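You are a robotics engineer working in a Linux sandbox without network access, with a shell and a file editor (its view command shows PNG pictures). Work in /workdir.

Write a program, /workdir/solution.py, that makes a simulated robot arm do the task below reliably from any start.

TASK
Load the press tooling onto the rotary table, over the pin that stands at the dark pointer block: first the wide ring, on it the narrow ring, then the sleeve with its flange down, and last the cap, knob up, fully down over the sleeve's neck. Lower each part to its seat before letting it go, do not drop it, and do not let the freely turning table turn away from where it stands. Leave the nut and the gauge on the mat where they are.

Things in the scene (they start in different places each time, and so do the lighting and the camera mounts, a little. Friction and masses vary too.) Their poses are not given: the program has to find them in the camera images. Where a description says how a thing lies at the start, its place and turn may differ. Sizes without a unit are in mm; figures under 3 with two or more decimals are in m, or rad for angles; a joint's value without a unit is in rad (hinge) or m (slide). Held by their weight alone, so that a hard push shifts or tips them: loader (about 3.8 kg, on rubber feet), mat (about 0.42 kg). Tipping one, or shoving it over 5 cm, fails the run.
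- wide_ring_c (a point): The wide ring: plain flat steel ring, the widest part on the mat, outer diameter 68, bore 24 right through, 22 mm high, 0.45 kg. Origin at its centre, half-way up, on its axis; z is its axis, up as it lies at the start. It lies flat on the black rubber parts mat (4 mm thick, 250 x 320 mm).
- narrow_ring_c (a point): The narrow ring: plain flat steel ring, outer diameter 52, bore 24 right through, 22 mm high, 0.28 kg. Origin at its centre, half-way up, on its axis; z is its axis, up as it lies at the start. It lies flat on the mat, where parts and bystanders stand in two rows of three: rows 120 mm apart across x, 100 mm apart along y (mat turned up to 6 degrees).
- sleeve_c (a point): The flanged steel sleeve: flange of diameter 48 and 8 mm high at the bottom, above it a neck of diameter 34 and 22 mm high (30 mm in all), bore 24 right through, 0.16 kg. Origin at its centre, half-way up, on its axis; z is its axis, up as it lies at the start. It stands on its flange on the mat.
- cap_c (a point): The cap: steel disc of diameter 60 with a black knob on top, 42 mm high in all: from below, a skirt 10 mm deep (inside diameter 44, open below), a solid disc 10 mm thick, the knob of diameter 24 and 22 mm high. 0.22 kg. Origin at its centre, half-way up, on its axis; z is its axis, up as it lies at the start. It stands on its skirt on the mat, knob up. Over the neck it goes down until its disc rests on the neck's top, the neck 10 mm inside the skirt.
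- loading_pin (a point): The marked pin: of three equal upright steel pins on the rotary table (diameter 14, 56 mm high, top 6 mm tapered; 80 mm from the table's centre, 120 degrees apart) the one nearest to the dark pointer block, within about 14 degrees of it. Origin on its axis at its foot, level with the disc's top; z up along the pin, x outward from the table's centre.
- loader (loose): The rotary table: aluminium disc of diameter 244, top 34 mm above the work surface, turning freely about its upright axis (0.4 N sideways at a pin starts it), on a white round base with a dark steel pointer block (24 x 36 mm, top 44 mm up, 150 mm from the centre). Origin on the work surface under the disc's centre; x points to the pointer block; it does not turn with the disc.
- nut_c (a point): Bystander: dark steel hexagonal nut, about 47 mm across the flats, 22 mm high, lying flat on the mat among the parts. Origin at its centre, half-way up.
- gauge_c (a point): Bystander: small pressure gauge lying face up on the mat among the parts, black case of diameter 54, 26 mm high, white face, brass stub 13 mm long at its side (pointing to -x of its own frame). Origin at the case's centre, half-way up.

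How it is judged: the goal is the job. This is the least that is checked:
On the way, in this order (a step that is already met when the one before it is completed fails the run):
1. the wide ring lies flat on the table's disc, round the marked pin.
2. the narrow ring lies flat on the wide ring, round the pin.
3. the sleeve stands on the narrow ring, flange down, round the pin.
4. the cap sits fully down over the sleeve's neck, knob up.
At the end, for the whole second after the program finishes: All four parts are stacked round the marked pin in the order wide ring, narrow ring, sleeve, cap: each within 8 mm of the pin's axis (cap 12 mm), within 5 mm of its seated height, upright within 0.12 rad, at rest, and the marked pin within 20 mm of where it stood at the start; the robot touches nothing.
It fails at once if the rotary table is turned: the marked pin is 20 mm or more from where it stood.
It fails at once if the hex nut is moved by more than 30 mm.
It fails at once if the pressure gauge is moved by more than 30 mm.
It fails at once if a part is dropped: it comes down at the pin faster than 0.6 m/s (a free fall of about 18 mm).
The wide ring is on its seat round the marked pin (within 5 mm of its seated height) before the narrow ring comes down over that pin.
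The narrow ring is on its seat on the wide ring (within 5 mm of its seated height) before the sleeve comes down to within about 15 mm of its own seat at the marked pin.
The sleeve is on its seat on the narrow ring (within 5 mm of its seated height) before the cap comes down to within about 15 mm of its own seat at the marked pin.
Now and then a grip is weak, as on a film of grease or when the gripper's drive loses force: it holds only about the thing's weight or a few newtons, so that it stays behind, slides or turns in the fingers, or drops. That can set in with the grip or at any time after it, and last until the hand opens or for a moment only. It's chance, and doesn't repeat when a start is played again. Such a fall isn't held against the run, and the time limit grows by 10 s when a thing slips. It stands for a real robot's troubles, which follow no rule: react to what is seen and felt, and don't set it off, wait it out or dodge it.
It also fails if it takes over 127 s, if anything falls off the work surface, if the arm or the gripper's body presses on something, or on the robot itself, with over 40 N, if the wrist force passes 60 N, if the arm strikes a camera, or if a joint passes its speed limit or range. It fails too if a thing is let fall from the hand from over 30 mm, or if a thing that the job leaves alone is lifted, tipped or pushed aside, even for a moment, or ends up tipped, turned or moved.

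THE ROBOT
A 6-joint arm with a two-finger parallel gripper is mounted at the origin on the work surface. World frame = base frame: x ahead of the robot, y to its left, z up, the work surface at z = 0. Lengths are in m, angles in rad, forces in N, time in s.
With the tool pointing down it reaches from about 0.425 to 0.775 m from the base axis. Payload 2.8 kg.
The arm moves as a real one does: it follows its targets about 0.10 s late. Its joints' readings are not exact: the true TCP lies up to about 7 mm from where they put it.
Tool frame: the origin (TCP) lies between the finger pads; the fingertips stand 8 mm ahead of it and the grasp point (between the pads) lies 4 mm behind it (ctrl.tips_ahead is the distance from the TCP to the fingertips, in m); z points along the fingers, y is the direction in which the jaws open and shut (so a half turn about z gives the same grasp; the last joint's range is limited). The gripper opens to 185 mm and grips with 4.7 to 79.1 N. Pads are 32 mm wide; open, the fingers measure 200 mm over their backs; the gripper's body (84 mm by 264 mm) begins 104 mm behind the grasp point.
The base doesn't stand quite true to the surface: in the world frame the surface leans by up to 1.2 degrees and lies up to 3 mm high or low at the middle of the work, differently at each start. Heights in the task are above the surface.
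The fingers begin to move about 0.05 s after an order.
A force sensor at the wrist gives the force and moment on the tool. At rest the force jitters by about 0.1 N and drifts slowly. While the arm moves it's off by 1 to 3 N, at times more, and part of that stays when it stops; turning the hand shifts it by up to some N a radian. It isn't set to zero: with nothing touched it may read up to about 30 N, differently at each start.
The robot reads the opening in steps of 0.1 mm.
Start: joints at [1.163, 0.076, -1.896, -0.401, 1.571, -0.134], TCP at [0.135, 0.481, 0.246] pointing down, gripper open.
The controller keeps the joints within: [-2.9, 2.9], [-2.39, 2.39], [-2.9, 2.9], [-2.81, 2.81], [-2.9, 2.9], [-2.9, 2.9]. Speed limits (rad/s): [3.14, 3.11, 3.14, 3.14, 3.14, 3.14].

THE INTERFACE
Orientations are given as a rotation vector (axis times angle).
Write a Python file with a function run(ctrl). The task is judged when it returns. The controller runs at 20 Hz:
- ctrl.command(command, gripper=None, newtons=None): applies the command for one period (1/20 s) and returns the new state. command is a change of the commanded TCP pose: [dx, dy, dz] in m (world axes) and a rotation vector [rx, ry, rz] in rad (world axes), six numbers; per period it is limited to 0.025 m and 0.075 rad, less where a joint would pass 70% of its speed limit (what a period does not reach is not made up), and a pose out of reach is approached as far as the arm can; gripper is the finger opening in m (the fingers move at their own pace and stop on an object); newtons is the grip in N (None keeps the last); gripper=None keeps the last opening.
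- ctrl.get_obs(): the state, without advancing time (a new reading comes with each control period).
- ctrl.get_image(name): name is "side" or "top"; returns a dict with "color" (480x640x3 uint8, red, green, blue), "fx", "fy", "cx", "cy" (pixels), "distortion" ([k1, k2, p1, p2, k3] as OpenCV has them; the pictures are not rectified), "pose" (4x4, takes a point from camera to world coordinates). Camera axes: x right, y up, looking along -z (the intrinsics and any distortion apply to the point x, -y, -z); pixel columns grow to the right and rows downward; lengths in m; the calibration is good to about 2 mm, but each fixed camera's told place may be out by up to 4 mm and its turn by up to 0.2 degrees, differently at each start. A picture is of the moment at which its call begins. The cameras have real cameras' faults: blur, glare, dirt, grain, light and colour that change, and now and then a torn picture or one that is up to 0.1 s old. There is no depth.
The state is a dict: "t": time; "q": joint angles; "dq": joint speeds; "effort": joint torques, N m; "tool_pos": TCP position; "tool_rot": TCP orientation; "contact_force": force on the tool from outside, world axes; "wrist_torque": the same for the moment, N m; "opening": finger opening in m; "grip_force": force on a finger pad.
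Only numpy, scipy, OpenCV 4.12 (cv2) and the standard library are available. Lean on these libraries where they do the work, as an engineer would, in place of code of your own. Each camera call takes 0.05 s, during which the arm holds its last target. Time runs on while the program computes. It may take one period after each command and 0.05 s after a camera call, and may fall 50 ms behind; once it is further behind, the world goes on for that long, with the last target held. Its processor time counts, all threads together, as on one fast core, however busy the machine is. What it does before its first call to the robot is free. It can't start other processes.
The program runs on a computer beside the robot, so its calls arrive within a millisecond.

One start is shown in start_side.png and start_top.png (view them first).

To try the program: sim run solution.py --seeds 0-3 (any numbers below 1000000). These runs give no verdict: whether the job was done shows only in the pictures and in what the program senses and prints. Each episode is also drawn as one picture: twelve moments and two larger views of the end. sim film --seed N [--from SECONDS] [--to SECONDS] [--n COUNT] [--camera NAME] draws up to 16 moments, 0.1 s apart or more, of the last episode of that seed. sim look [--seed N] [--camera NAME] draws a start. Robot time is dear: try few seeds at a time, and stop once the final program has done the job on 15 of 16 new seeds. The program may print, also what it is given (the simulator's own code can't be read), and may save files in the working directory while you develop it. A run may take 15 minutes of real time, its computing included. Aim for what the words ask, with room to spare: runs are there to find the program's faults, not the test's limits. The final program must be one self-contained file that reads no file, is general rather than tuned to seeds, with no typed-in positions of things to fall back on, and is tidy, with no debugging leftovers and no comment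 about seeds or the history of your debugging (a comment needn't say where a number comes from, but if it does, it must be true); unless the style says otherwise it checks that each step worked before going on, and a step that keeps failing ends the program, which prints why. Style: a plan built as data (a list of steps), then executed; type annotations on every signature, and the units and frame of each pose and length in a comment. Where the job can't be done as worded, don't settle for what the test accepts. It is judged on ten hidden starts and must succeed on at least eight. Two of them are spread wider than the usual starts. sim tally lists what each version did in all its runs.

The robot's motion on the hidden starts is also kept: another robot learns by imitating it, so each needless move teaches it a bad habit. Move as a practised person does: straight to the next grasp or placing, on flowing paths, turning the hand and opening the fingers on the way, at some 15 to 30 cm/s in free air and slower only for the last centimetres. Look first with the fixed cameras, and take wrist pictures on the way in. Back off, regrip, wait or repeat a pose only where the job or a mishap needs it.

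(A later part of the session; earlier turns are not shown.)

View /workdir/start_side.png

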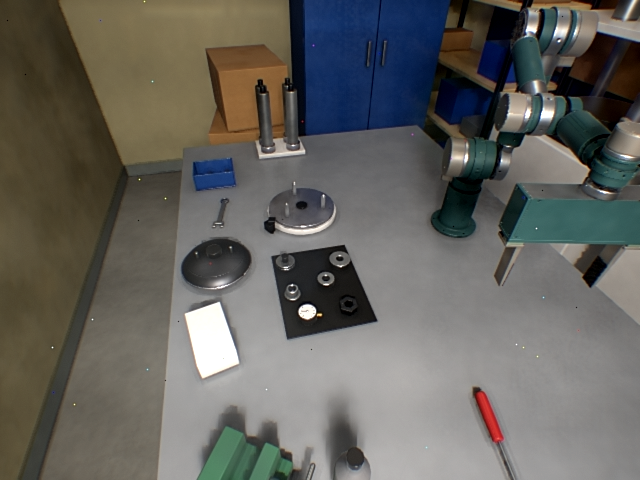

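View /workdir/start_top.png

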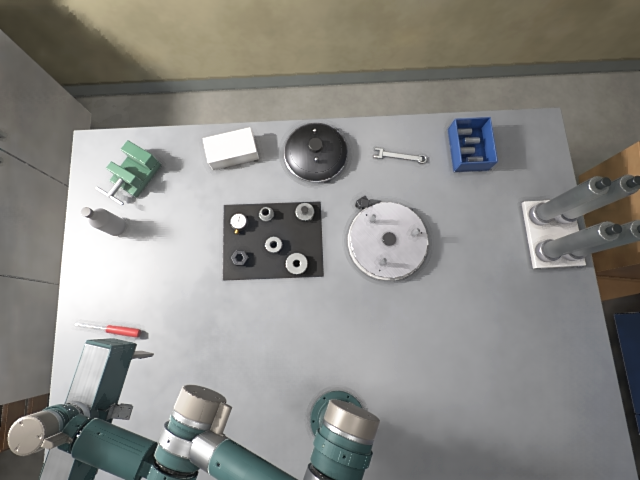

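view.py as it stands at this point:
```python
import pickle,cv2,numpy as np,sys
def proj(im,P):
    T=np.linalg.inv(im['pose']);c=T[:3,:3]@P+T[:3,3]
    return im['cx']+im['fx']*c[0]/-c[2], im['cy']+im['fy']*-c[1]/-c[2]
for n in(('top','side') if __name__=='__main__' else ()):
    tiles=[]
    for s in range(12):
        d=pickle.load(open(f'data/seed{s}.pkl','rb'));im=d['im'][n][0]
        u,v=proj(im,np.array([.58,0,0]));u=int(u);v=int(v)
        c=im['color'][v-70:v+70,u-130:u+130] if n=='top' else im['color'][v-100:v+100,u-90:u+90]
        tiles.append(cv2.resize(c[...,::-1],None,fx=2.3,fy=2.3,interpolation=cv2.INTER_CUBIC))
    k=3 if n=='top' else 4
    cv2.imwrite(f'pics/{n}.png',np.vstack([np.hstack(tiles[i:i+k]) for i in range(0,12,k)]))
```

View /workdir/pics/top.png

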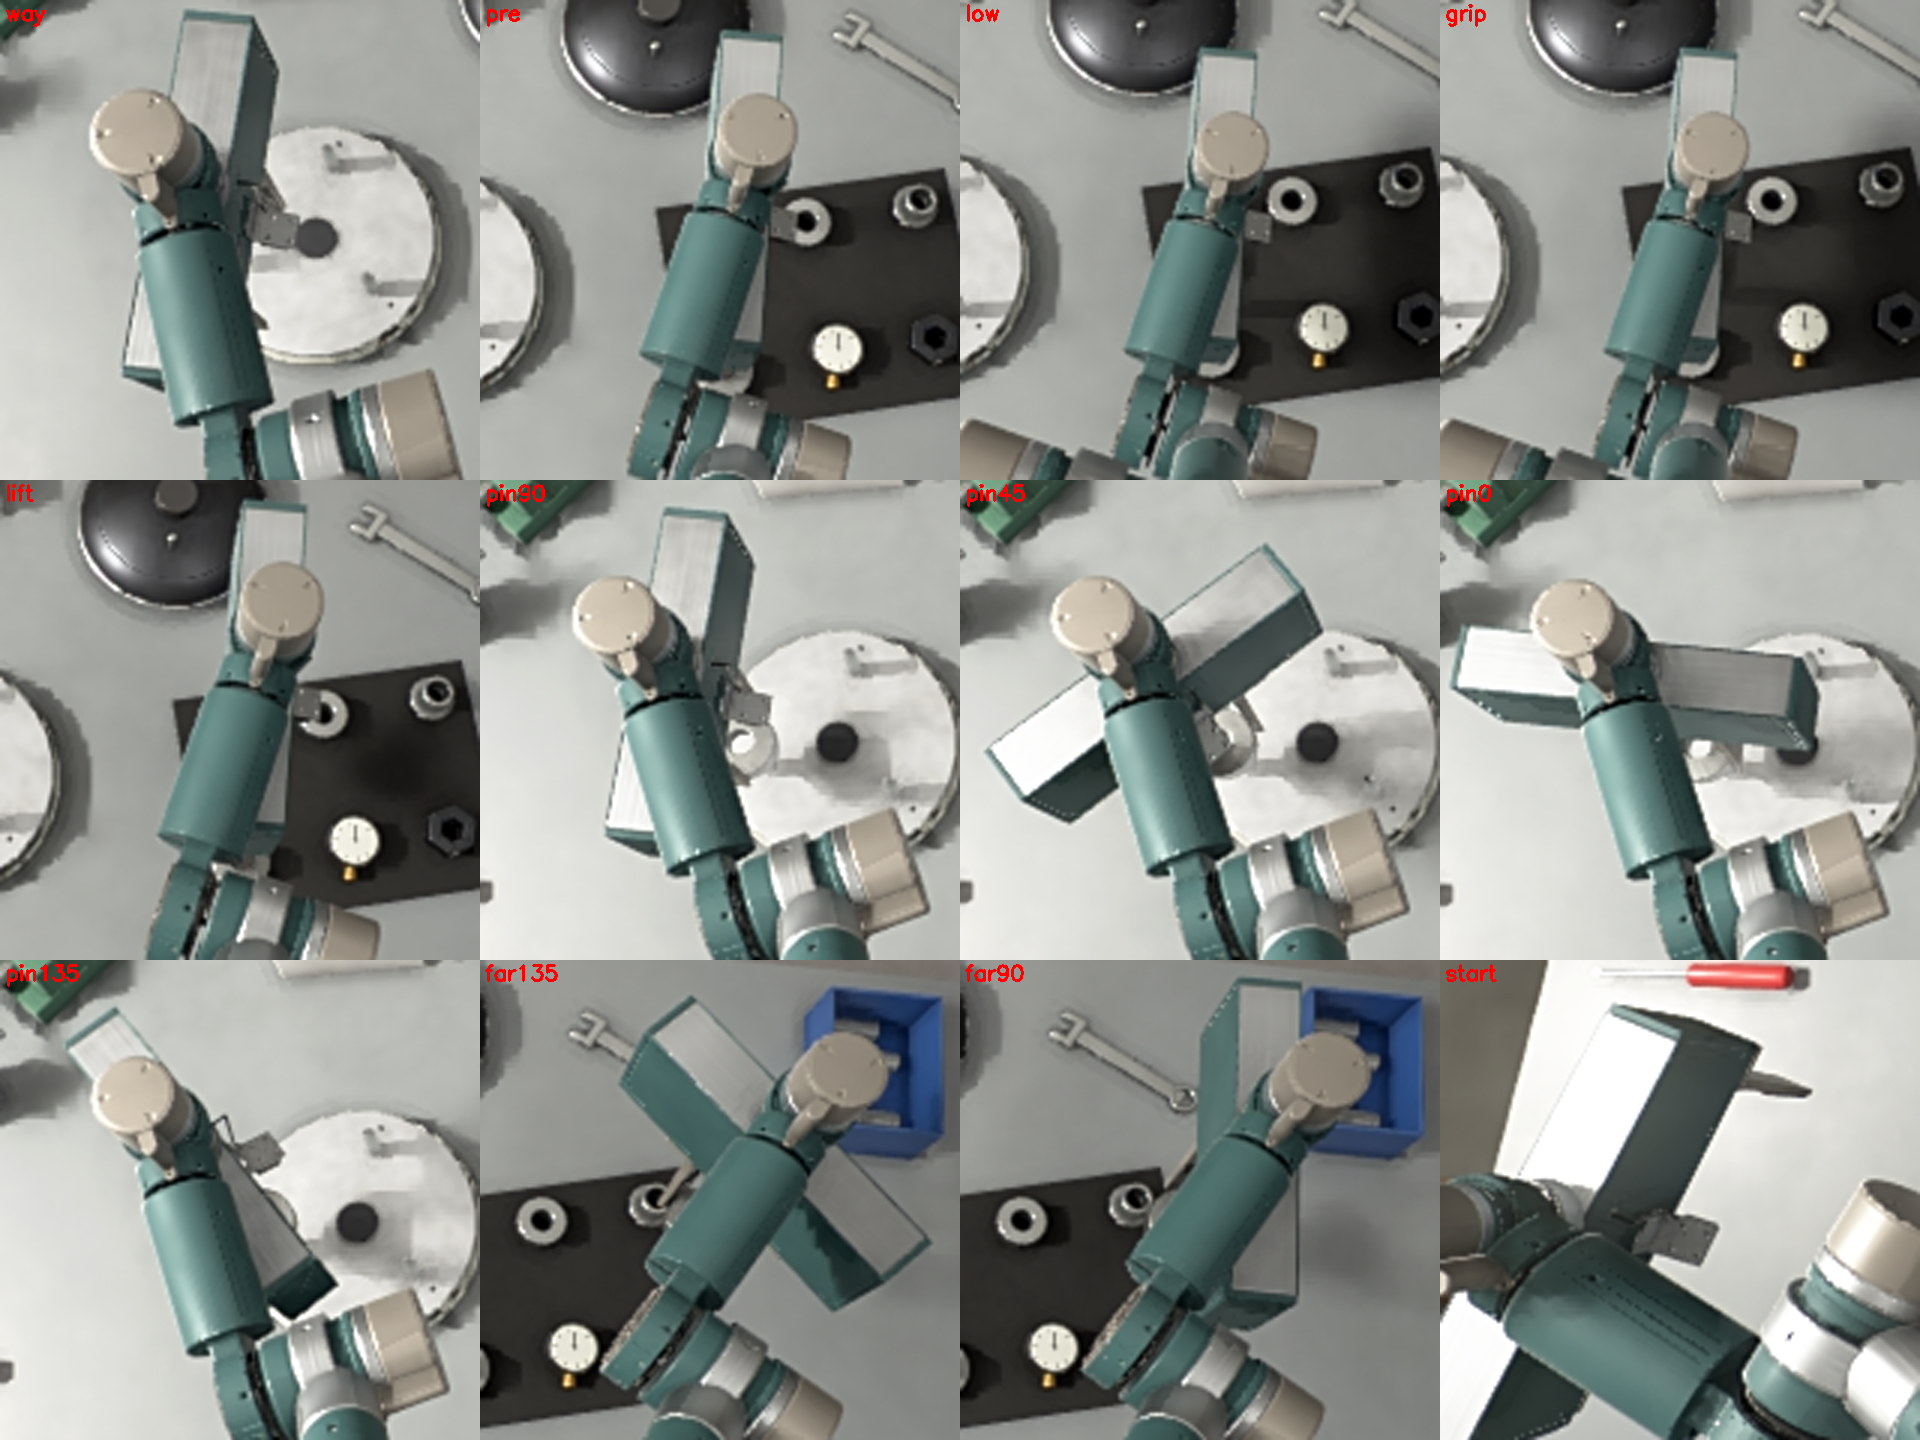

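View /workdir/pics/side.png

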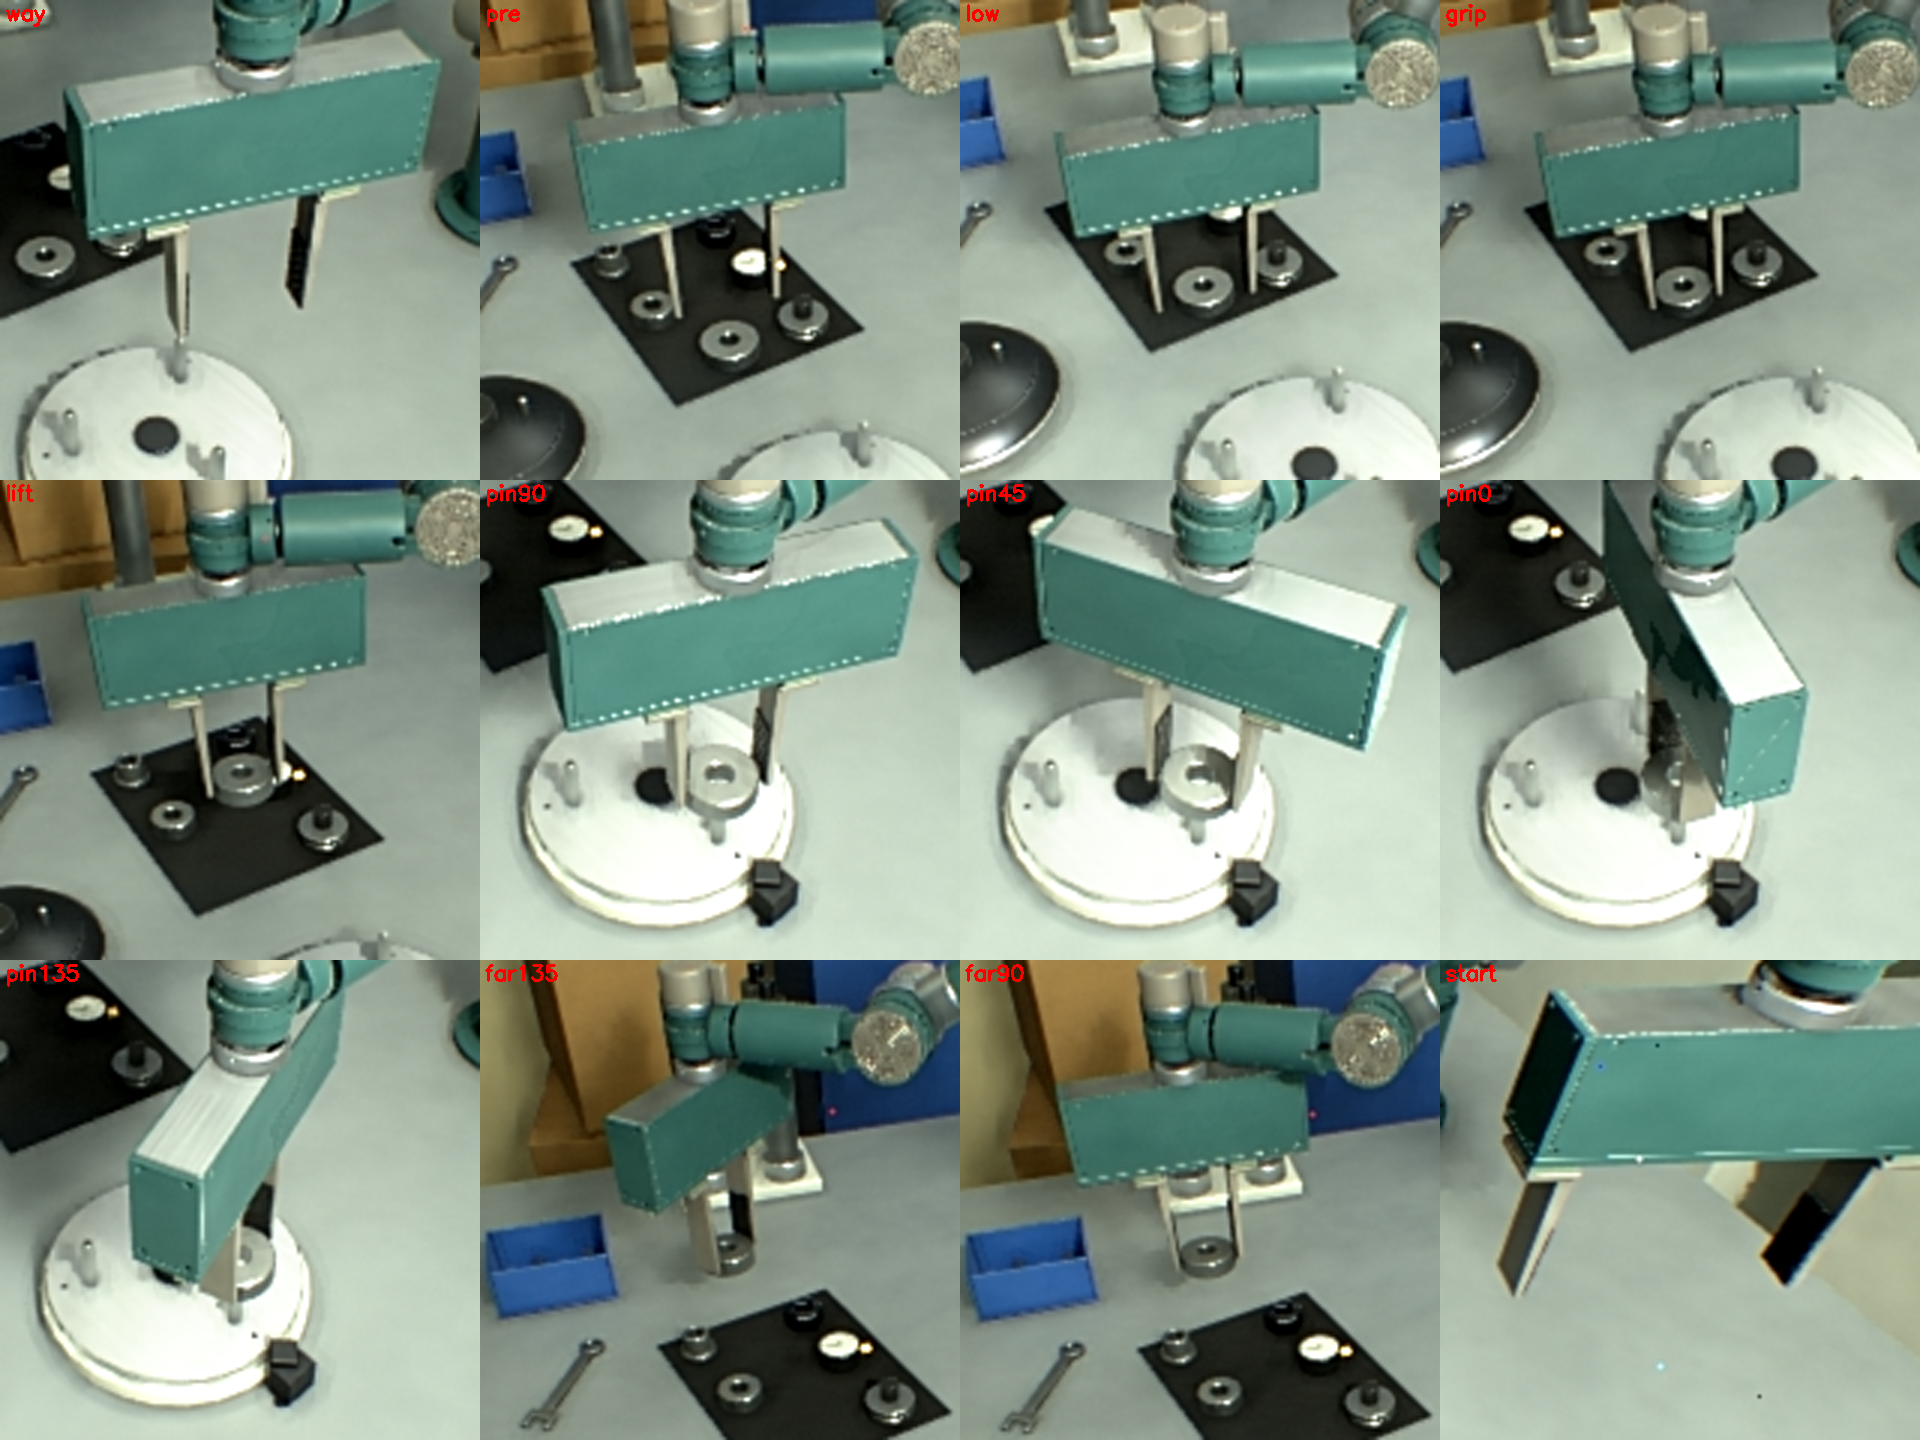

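```bash
cd /workdir; cat > v5.py <<'E'
import pickle,cv2,numpy as np,itertools
from scipy.spatial.transform import Rotation as R
from view import proj
log,shots=pickle.load(open('data/ex1b.pkl','rb'))
for n in('top','side'):
  T=[]
  for name,o,ims in [shots[i] for i in (1,6,7,10)]:
    im=ims[n][0];u,v=map(int,proj(im,o['tool_pos']+[0,0,.15 if n=='top' else .11]));S=7;h=70
    a=np.mean([i['color'] for i in ims[n]],0).astype('u1');a=cv2.copyMakeBorder(a,100,100,100,100,0)
    c=cv2.resize(a[v+100-h:v+100+h,u+100-h:u+100+h,::-1],None,fx=S,fy=S,interpolation=cv2.INTER_CUBIC)
    Rm=R.from_rotvec(o['tool_rot']).as_matrix()
    def P(p):
        x,y=proj(im,o['tool_pos']+Rm@np.array(p));return int((x-u+h+.5)*S),int((y-v+h+.5)*S)
    C=list(itertools.product((-.028,.028),(-.132,.132),(-.108,-.195)))
    for p,q in itertools.combinations(C,2):
        if sum(np.array(p)!=q)==1: cv2.line(c,P(p),P(q),(0,0,255),1)
    for z in np.arange(0,-.41,-.05): cv2.circle(c,P((0,0,z)),2,(0,255,255),-1)
    for s in(-1,1): cv2.line(c,P((-.016,s*o['opening']/2,.008)),P((.016,s*o['opening']/2,.008)),(255,0,0),1)
    T.append(c)
  cv2.imwrite(f'pics/{n}.png',np.vstack([np.hstack(T[i:i+2]) for i in (0,2)]))
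for s in shots: print(s[0],s[1]['q'].round(3))
E
python3 v5.py
```

View /workdir/pics/top.png

View /workdir/pics/side.png

```text
start [ 1.163  0.077 -1.896 -0.4    1.571 -0.134]
way [ 0.377  0.177 -1.963 -0.57   1.572 -1.194]
pre [-0.237  0.497 -1.995 -0.921  1.573 -1.808]
low [-0.237  0.687 -2.044 -1.16   1.573 -1.808]
grip [-0.237  0.687 -2.044 -1.16   1.573 -1.808]
lift [-0.237  0.409 -1.947 -0.781  1.573 -1.808]
pin90 [ 0.452  0.46  -1.877 -0.767  1.572 -1.119]
pin45 [ 0.453  0.46  -1.876 -0.767  1.571 -0.333]
pin0 [ 0.454  0.461 -1.876 -0.768  1.57   0.454]
pin135 [ 0.454  0.461 -1.876 -0.764  1.573 -1.904]
far135 [-0.553  0.664 -1.489 -0.58   1.568 -2.899]
far90 [-0.555  0.664 -1.485 -0.576  1.569 -2.116]
```

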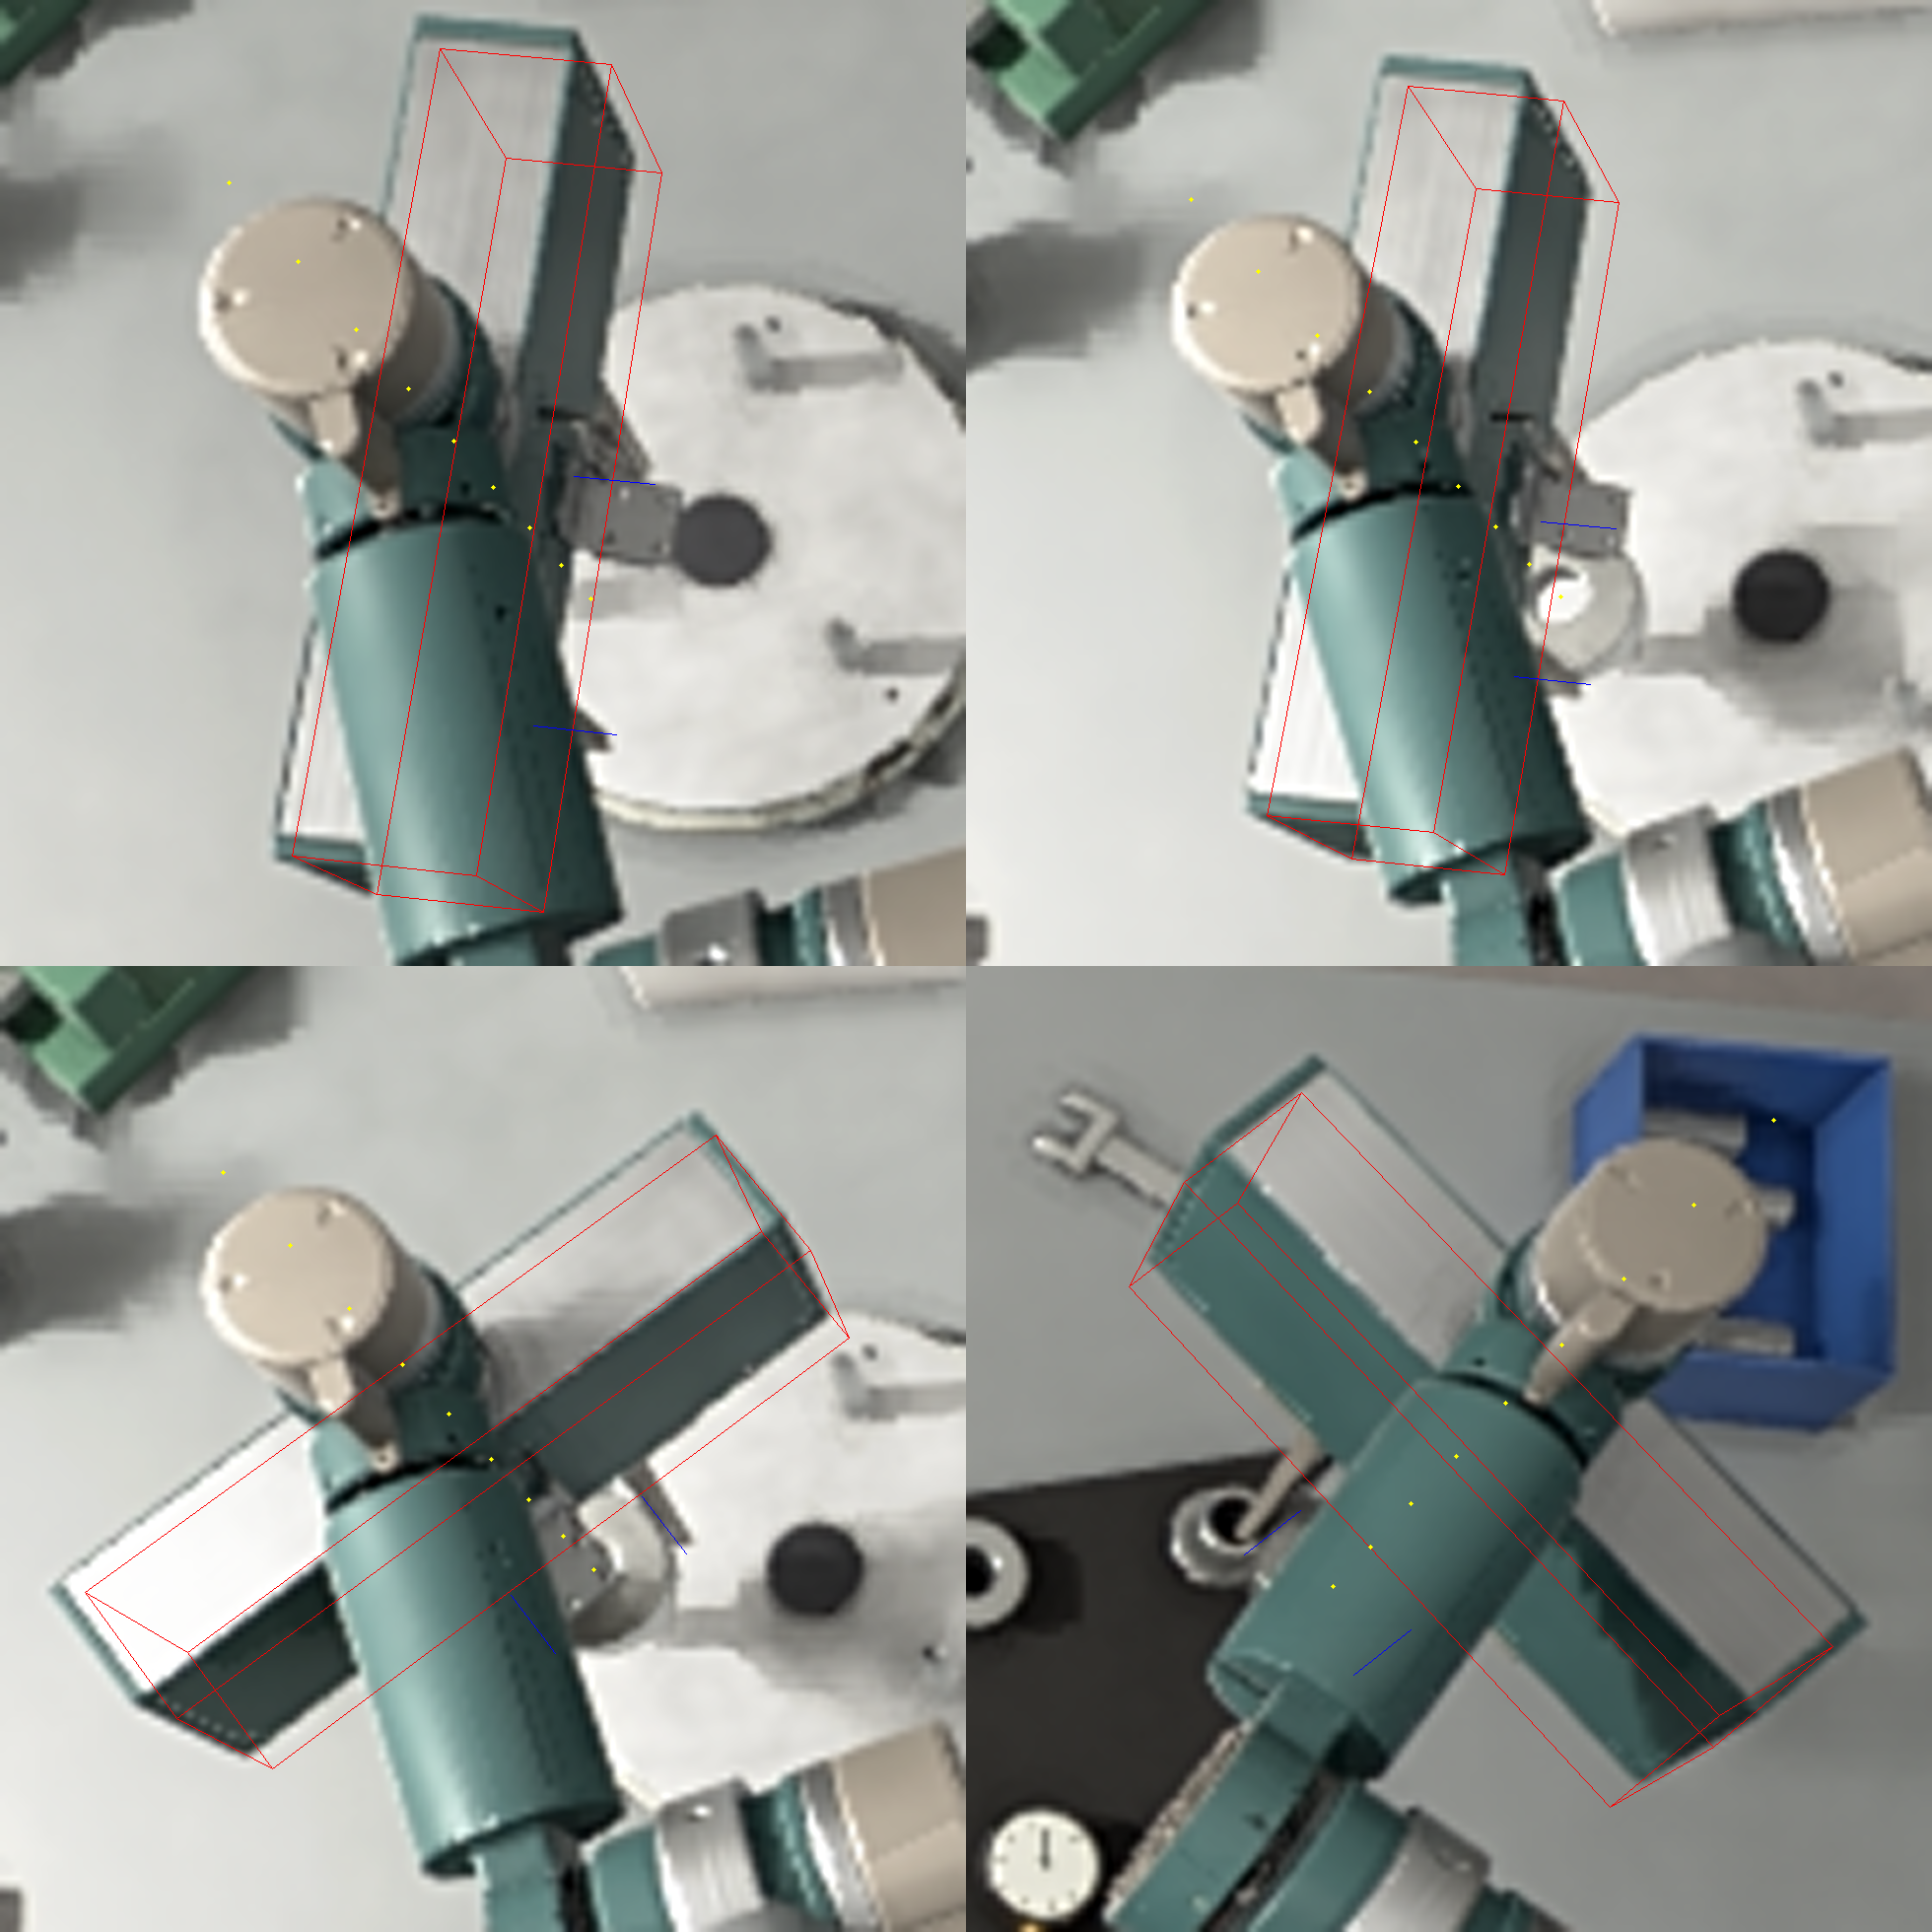

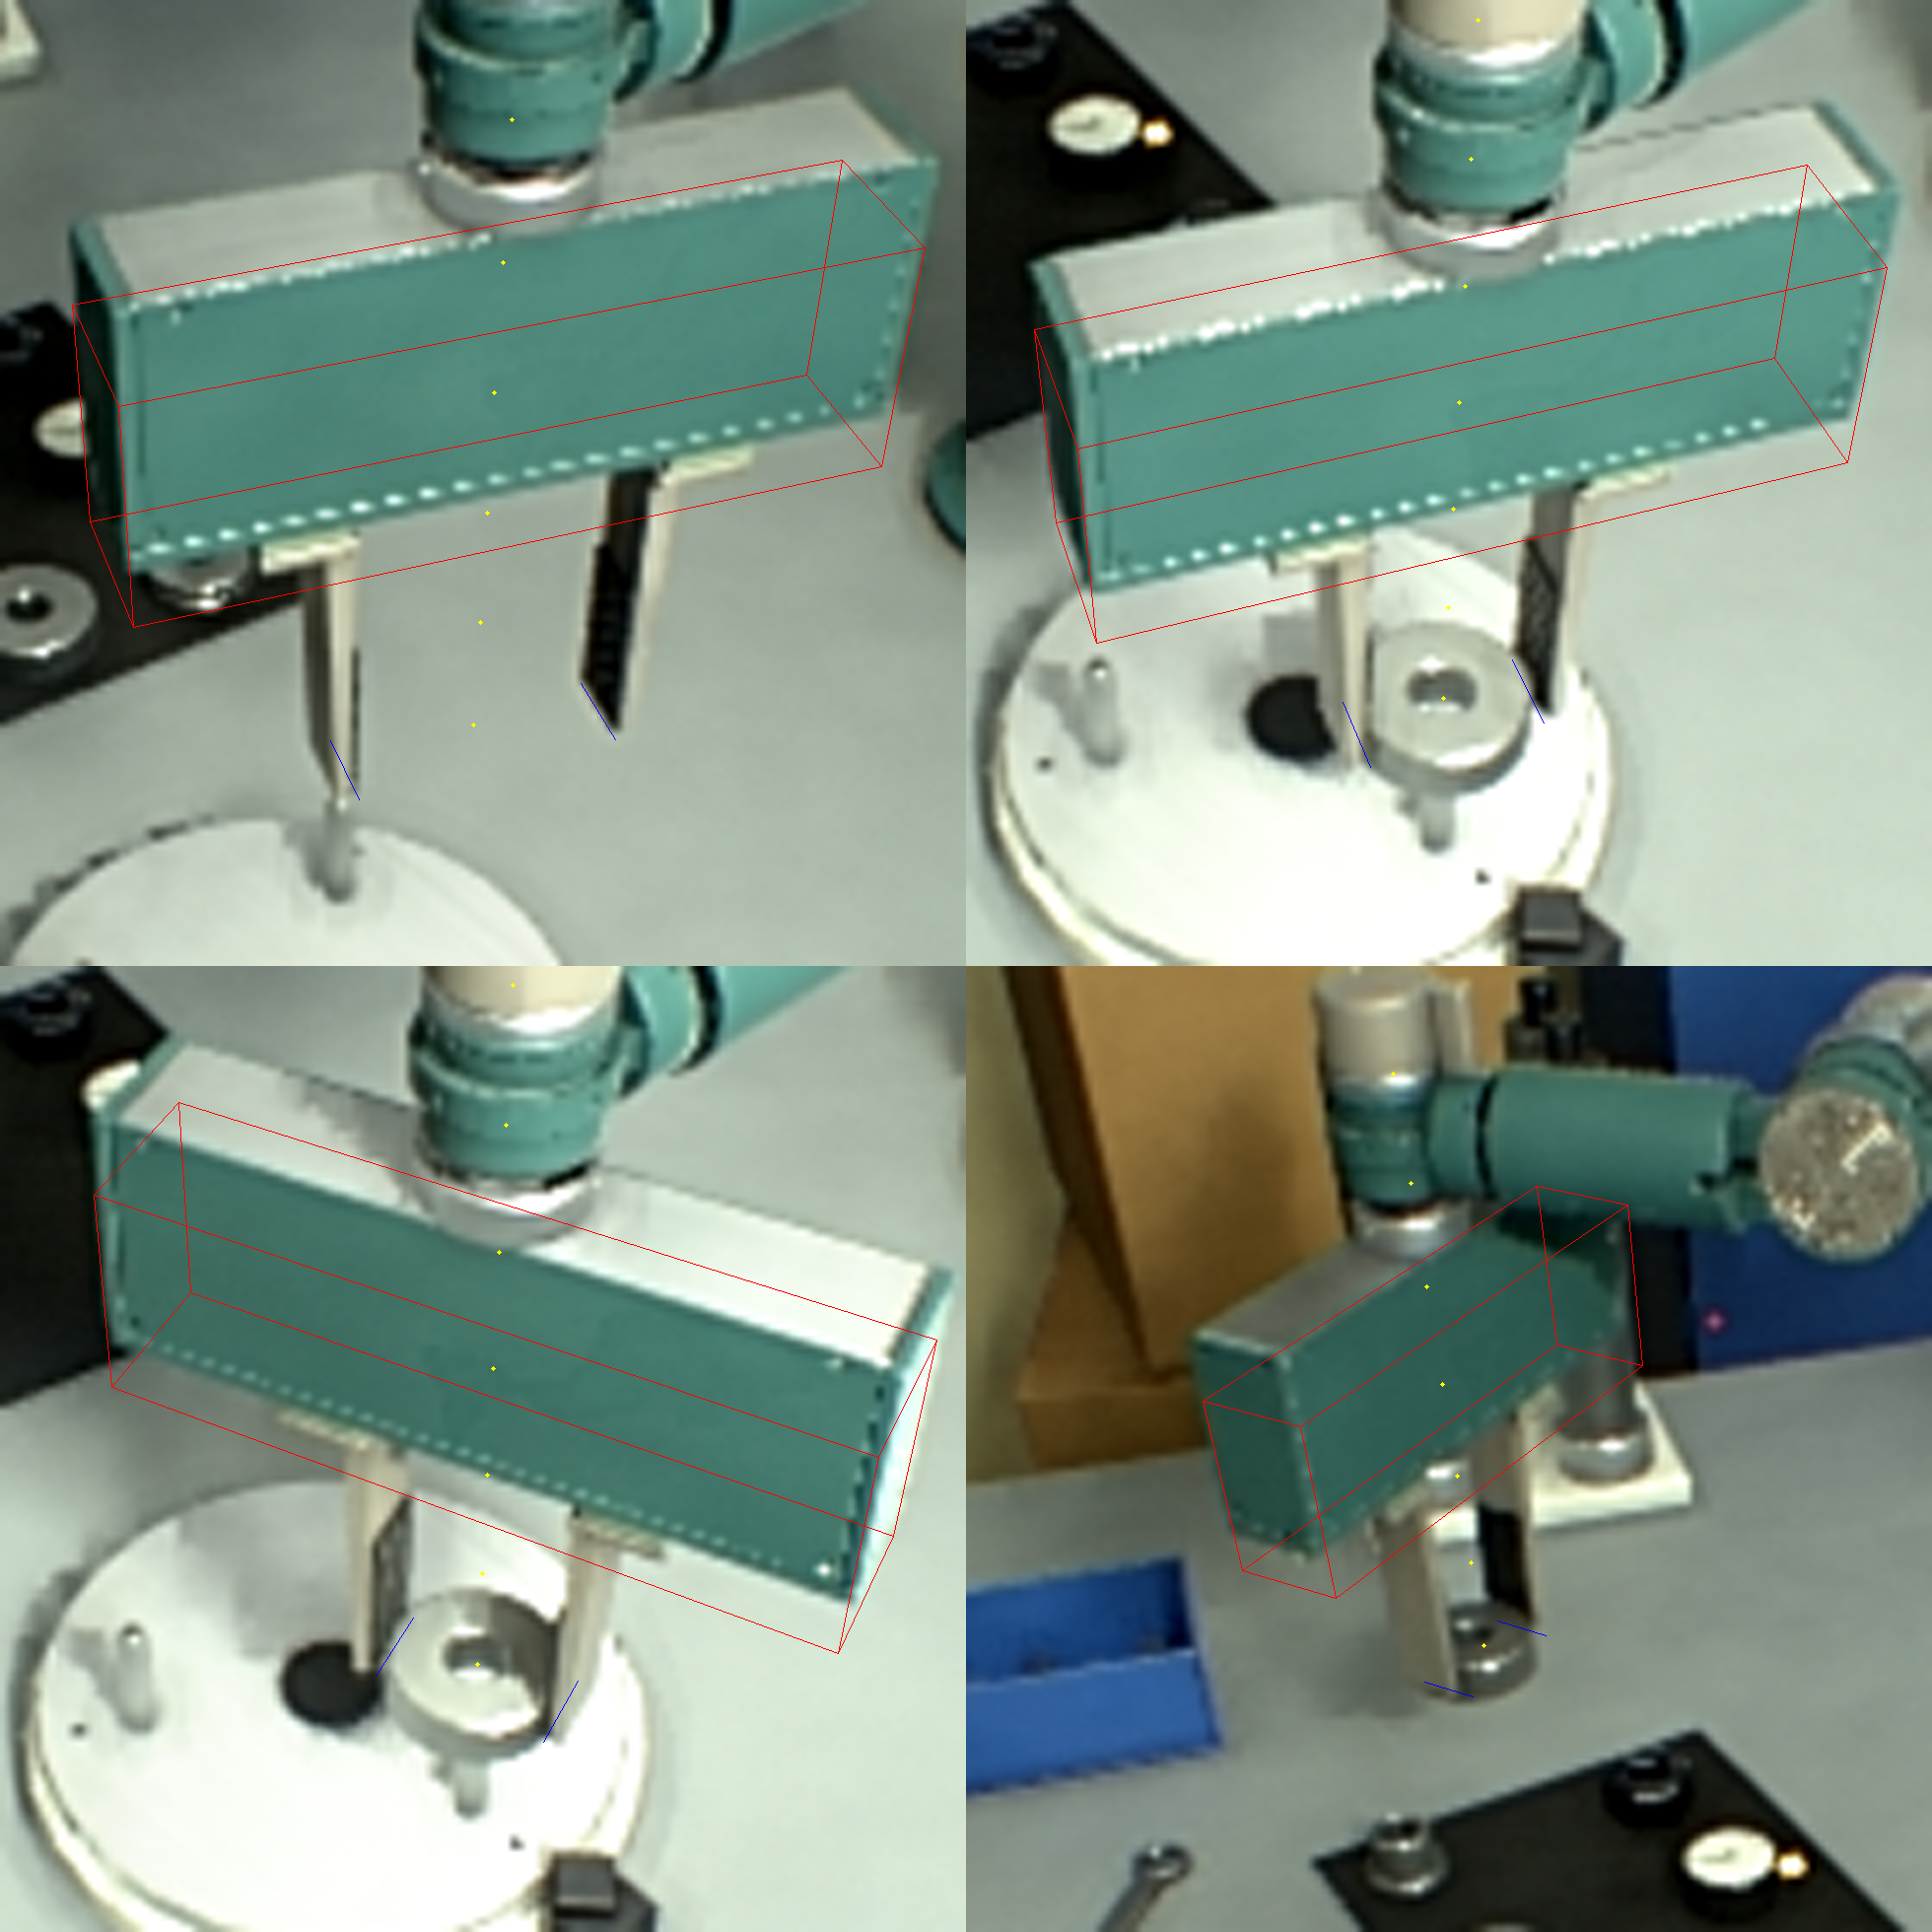

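```bash
cd /workdir; cat > v6.py <<'E'
import pickle,cv2,numpy as np
T=[]
for s,n in [(3,'side'),(4,'side'),(10,'side'),(9,'side'),(5,'top'),(9,'top'),(11,'top'),(6,'top')]:
    d=pickle.load(open(f'data/seed{s}.pkl','rb'));a=np.mean([i['color'] for i in d['im'][n][:2]],0).astype('f4')
    w=np.median(a[200:400,200:450].reshape(-1,3),0);a=a/w
    c=a[150:310,480:640] if n=='side' else a[320:480,20:180]
    t=c[...,1]-c[...,0];t=np.clip(t/np.percentile(t,99)*.7+.3,0,1)
    T.append(np.vstack([cv2.resize(x.astype('f4'),None,fx=3,fy=3,interpolation=cv2.INTER_CUBIC) for x in (np.clip(c[...,::-1]*160,0,255),np.dstack([t]*3)*255)]).clip(0,255).astype('u1'))
cv2.imwrite('pics/r.png',np.vstack([np.hstack(T[:4]),np.hstack(T[4:])]))
E
python3 v6.py
```

View /workdir/pics/r.png

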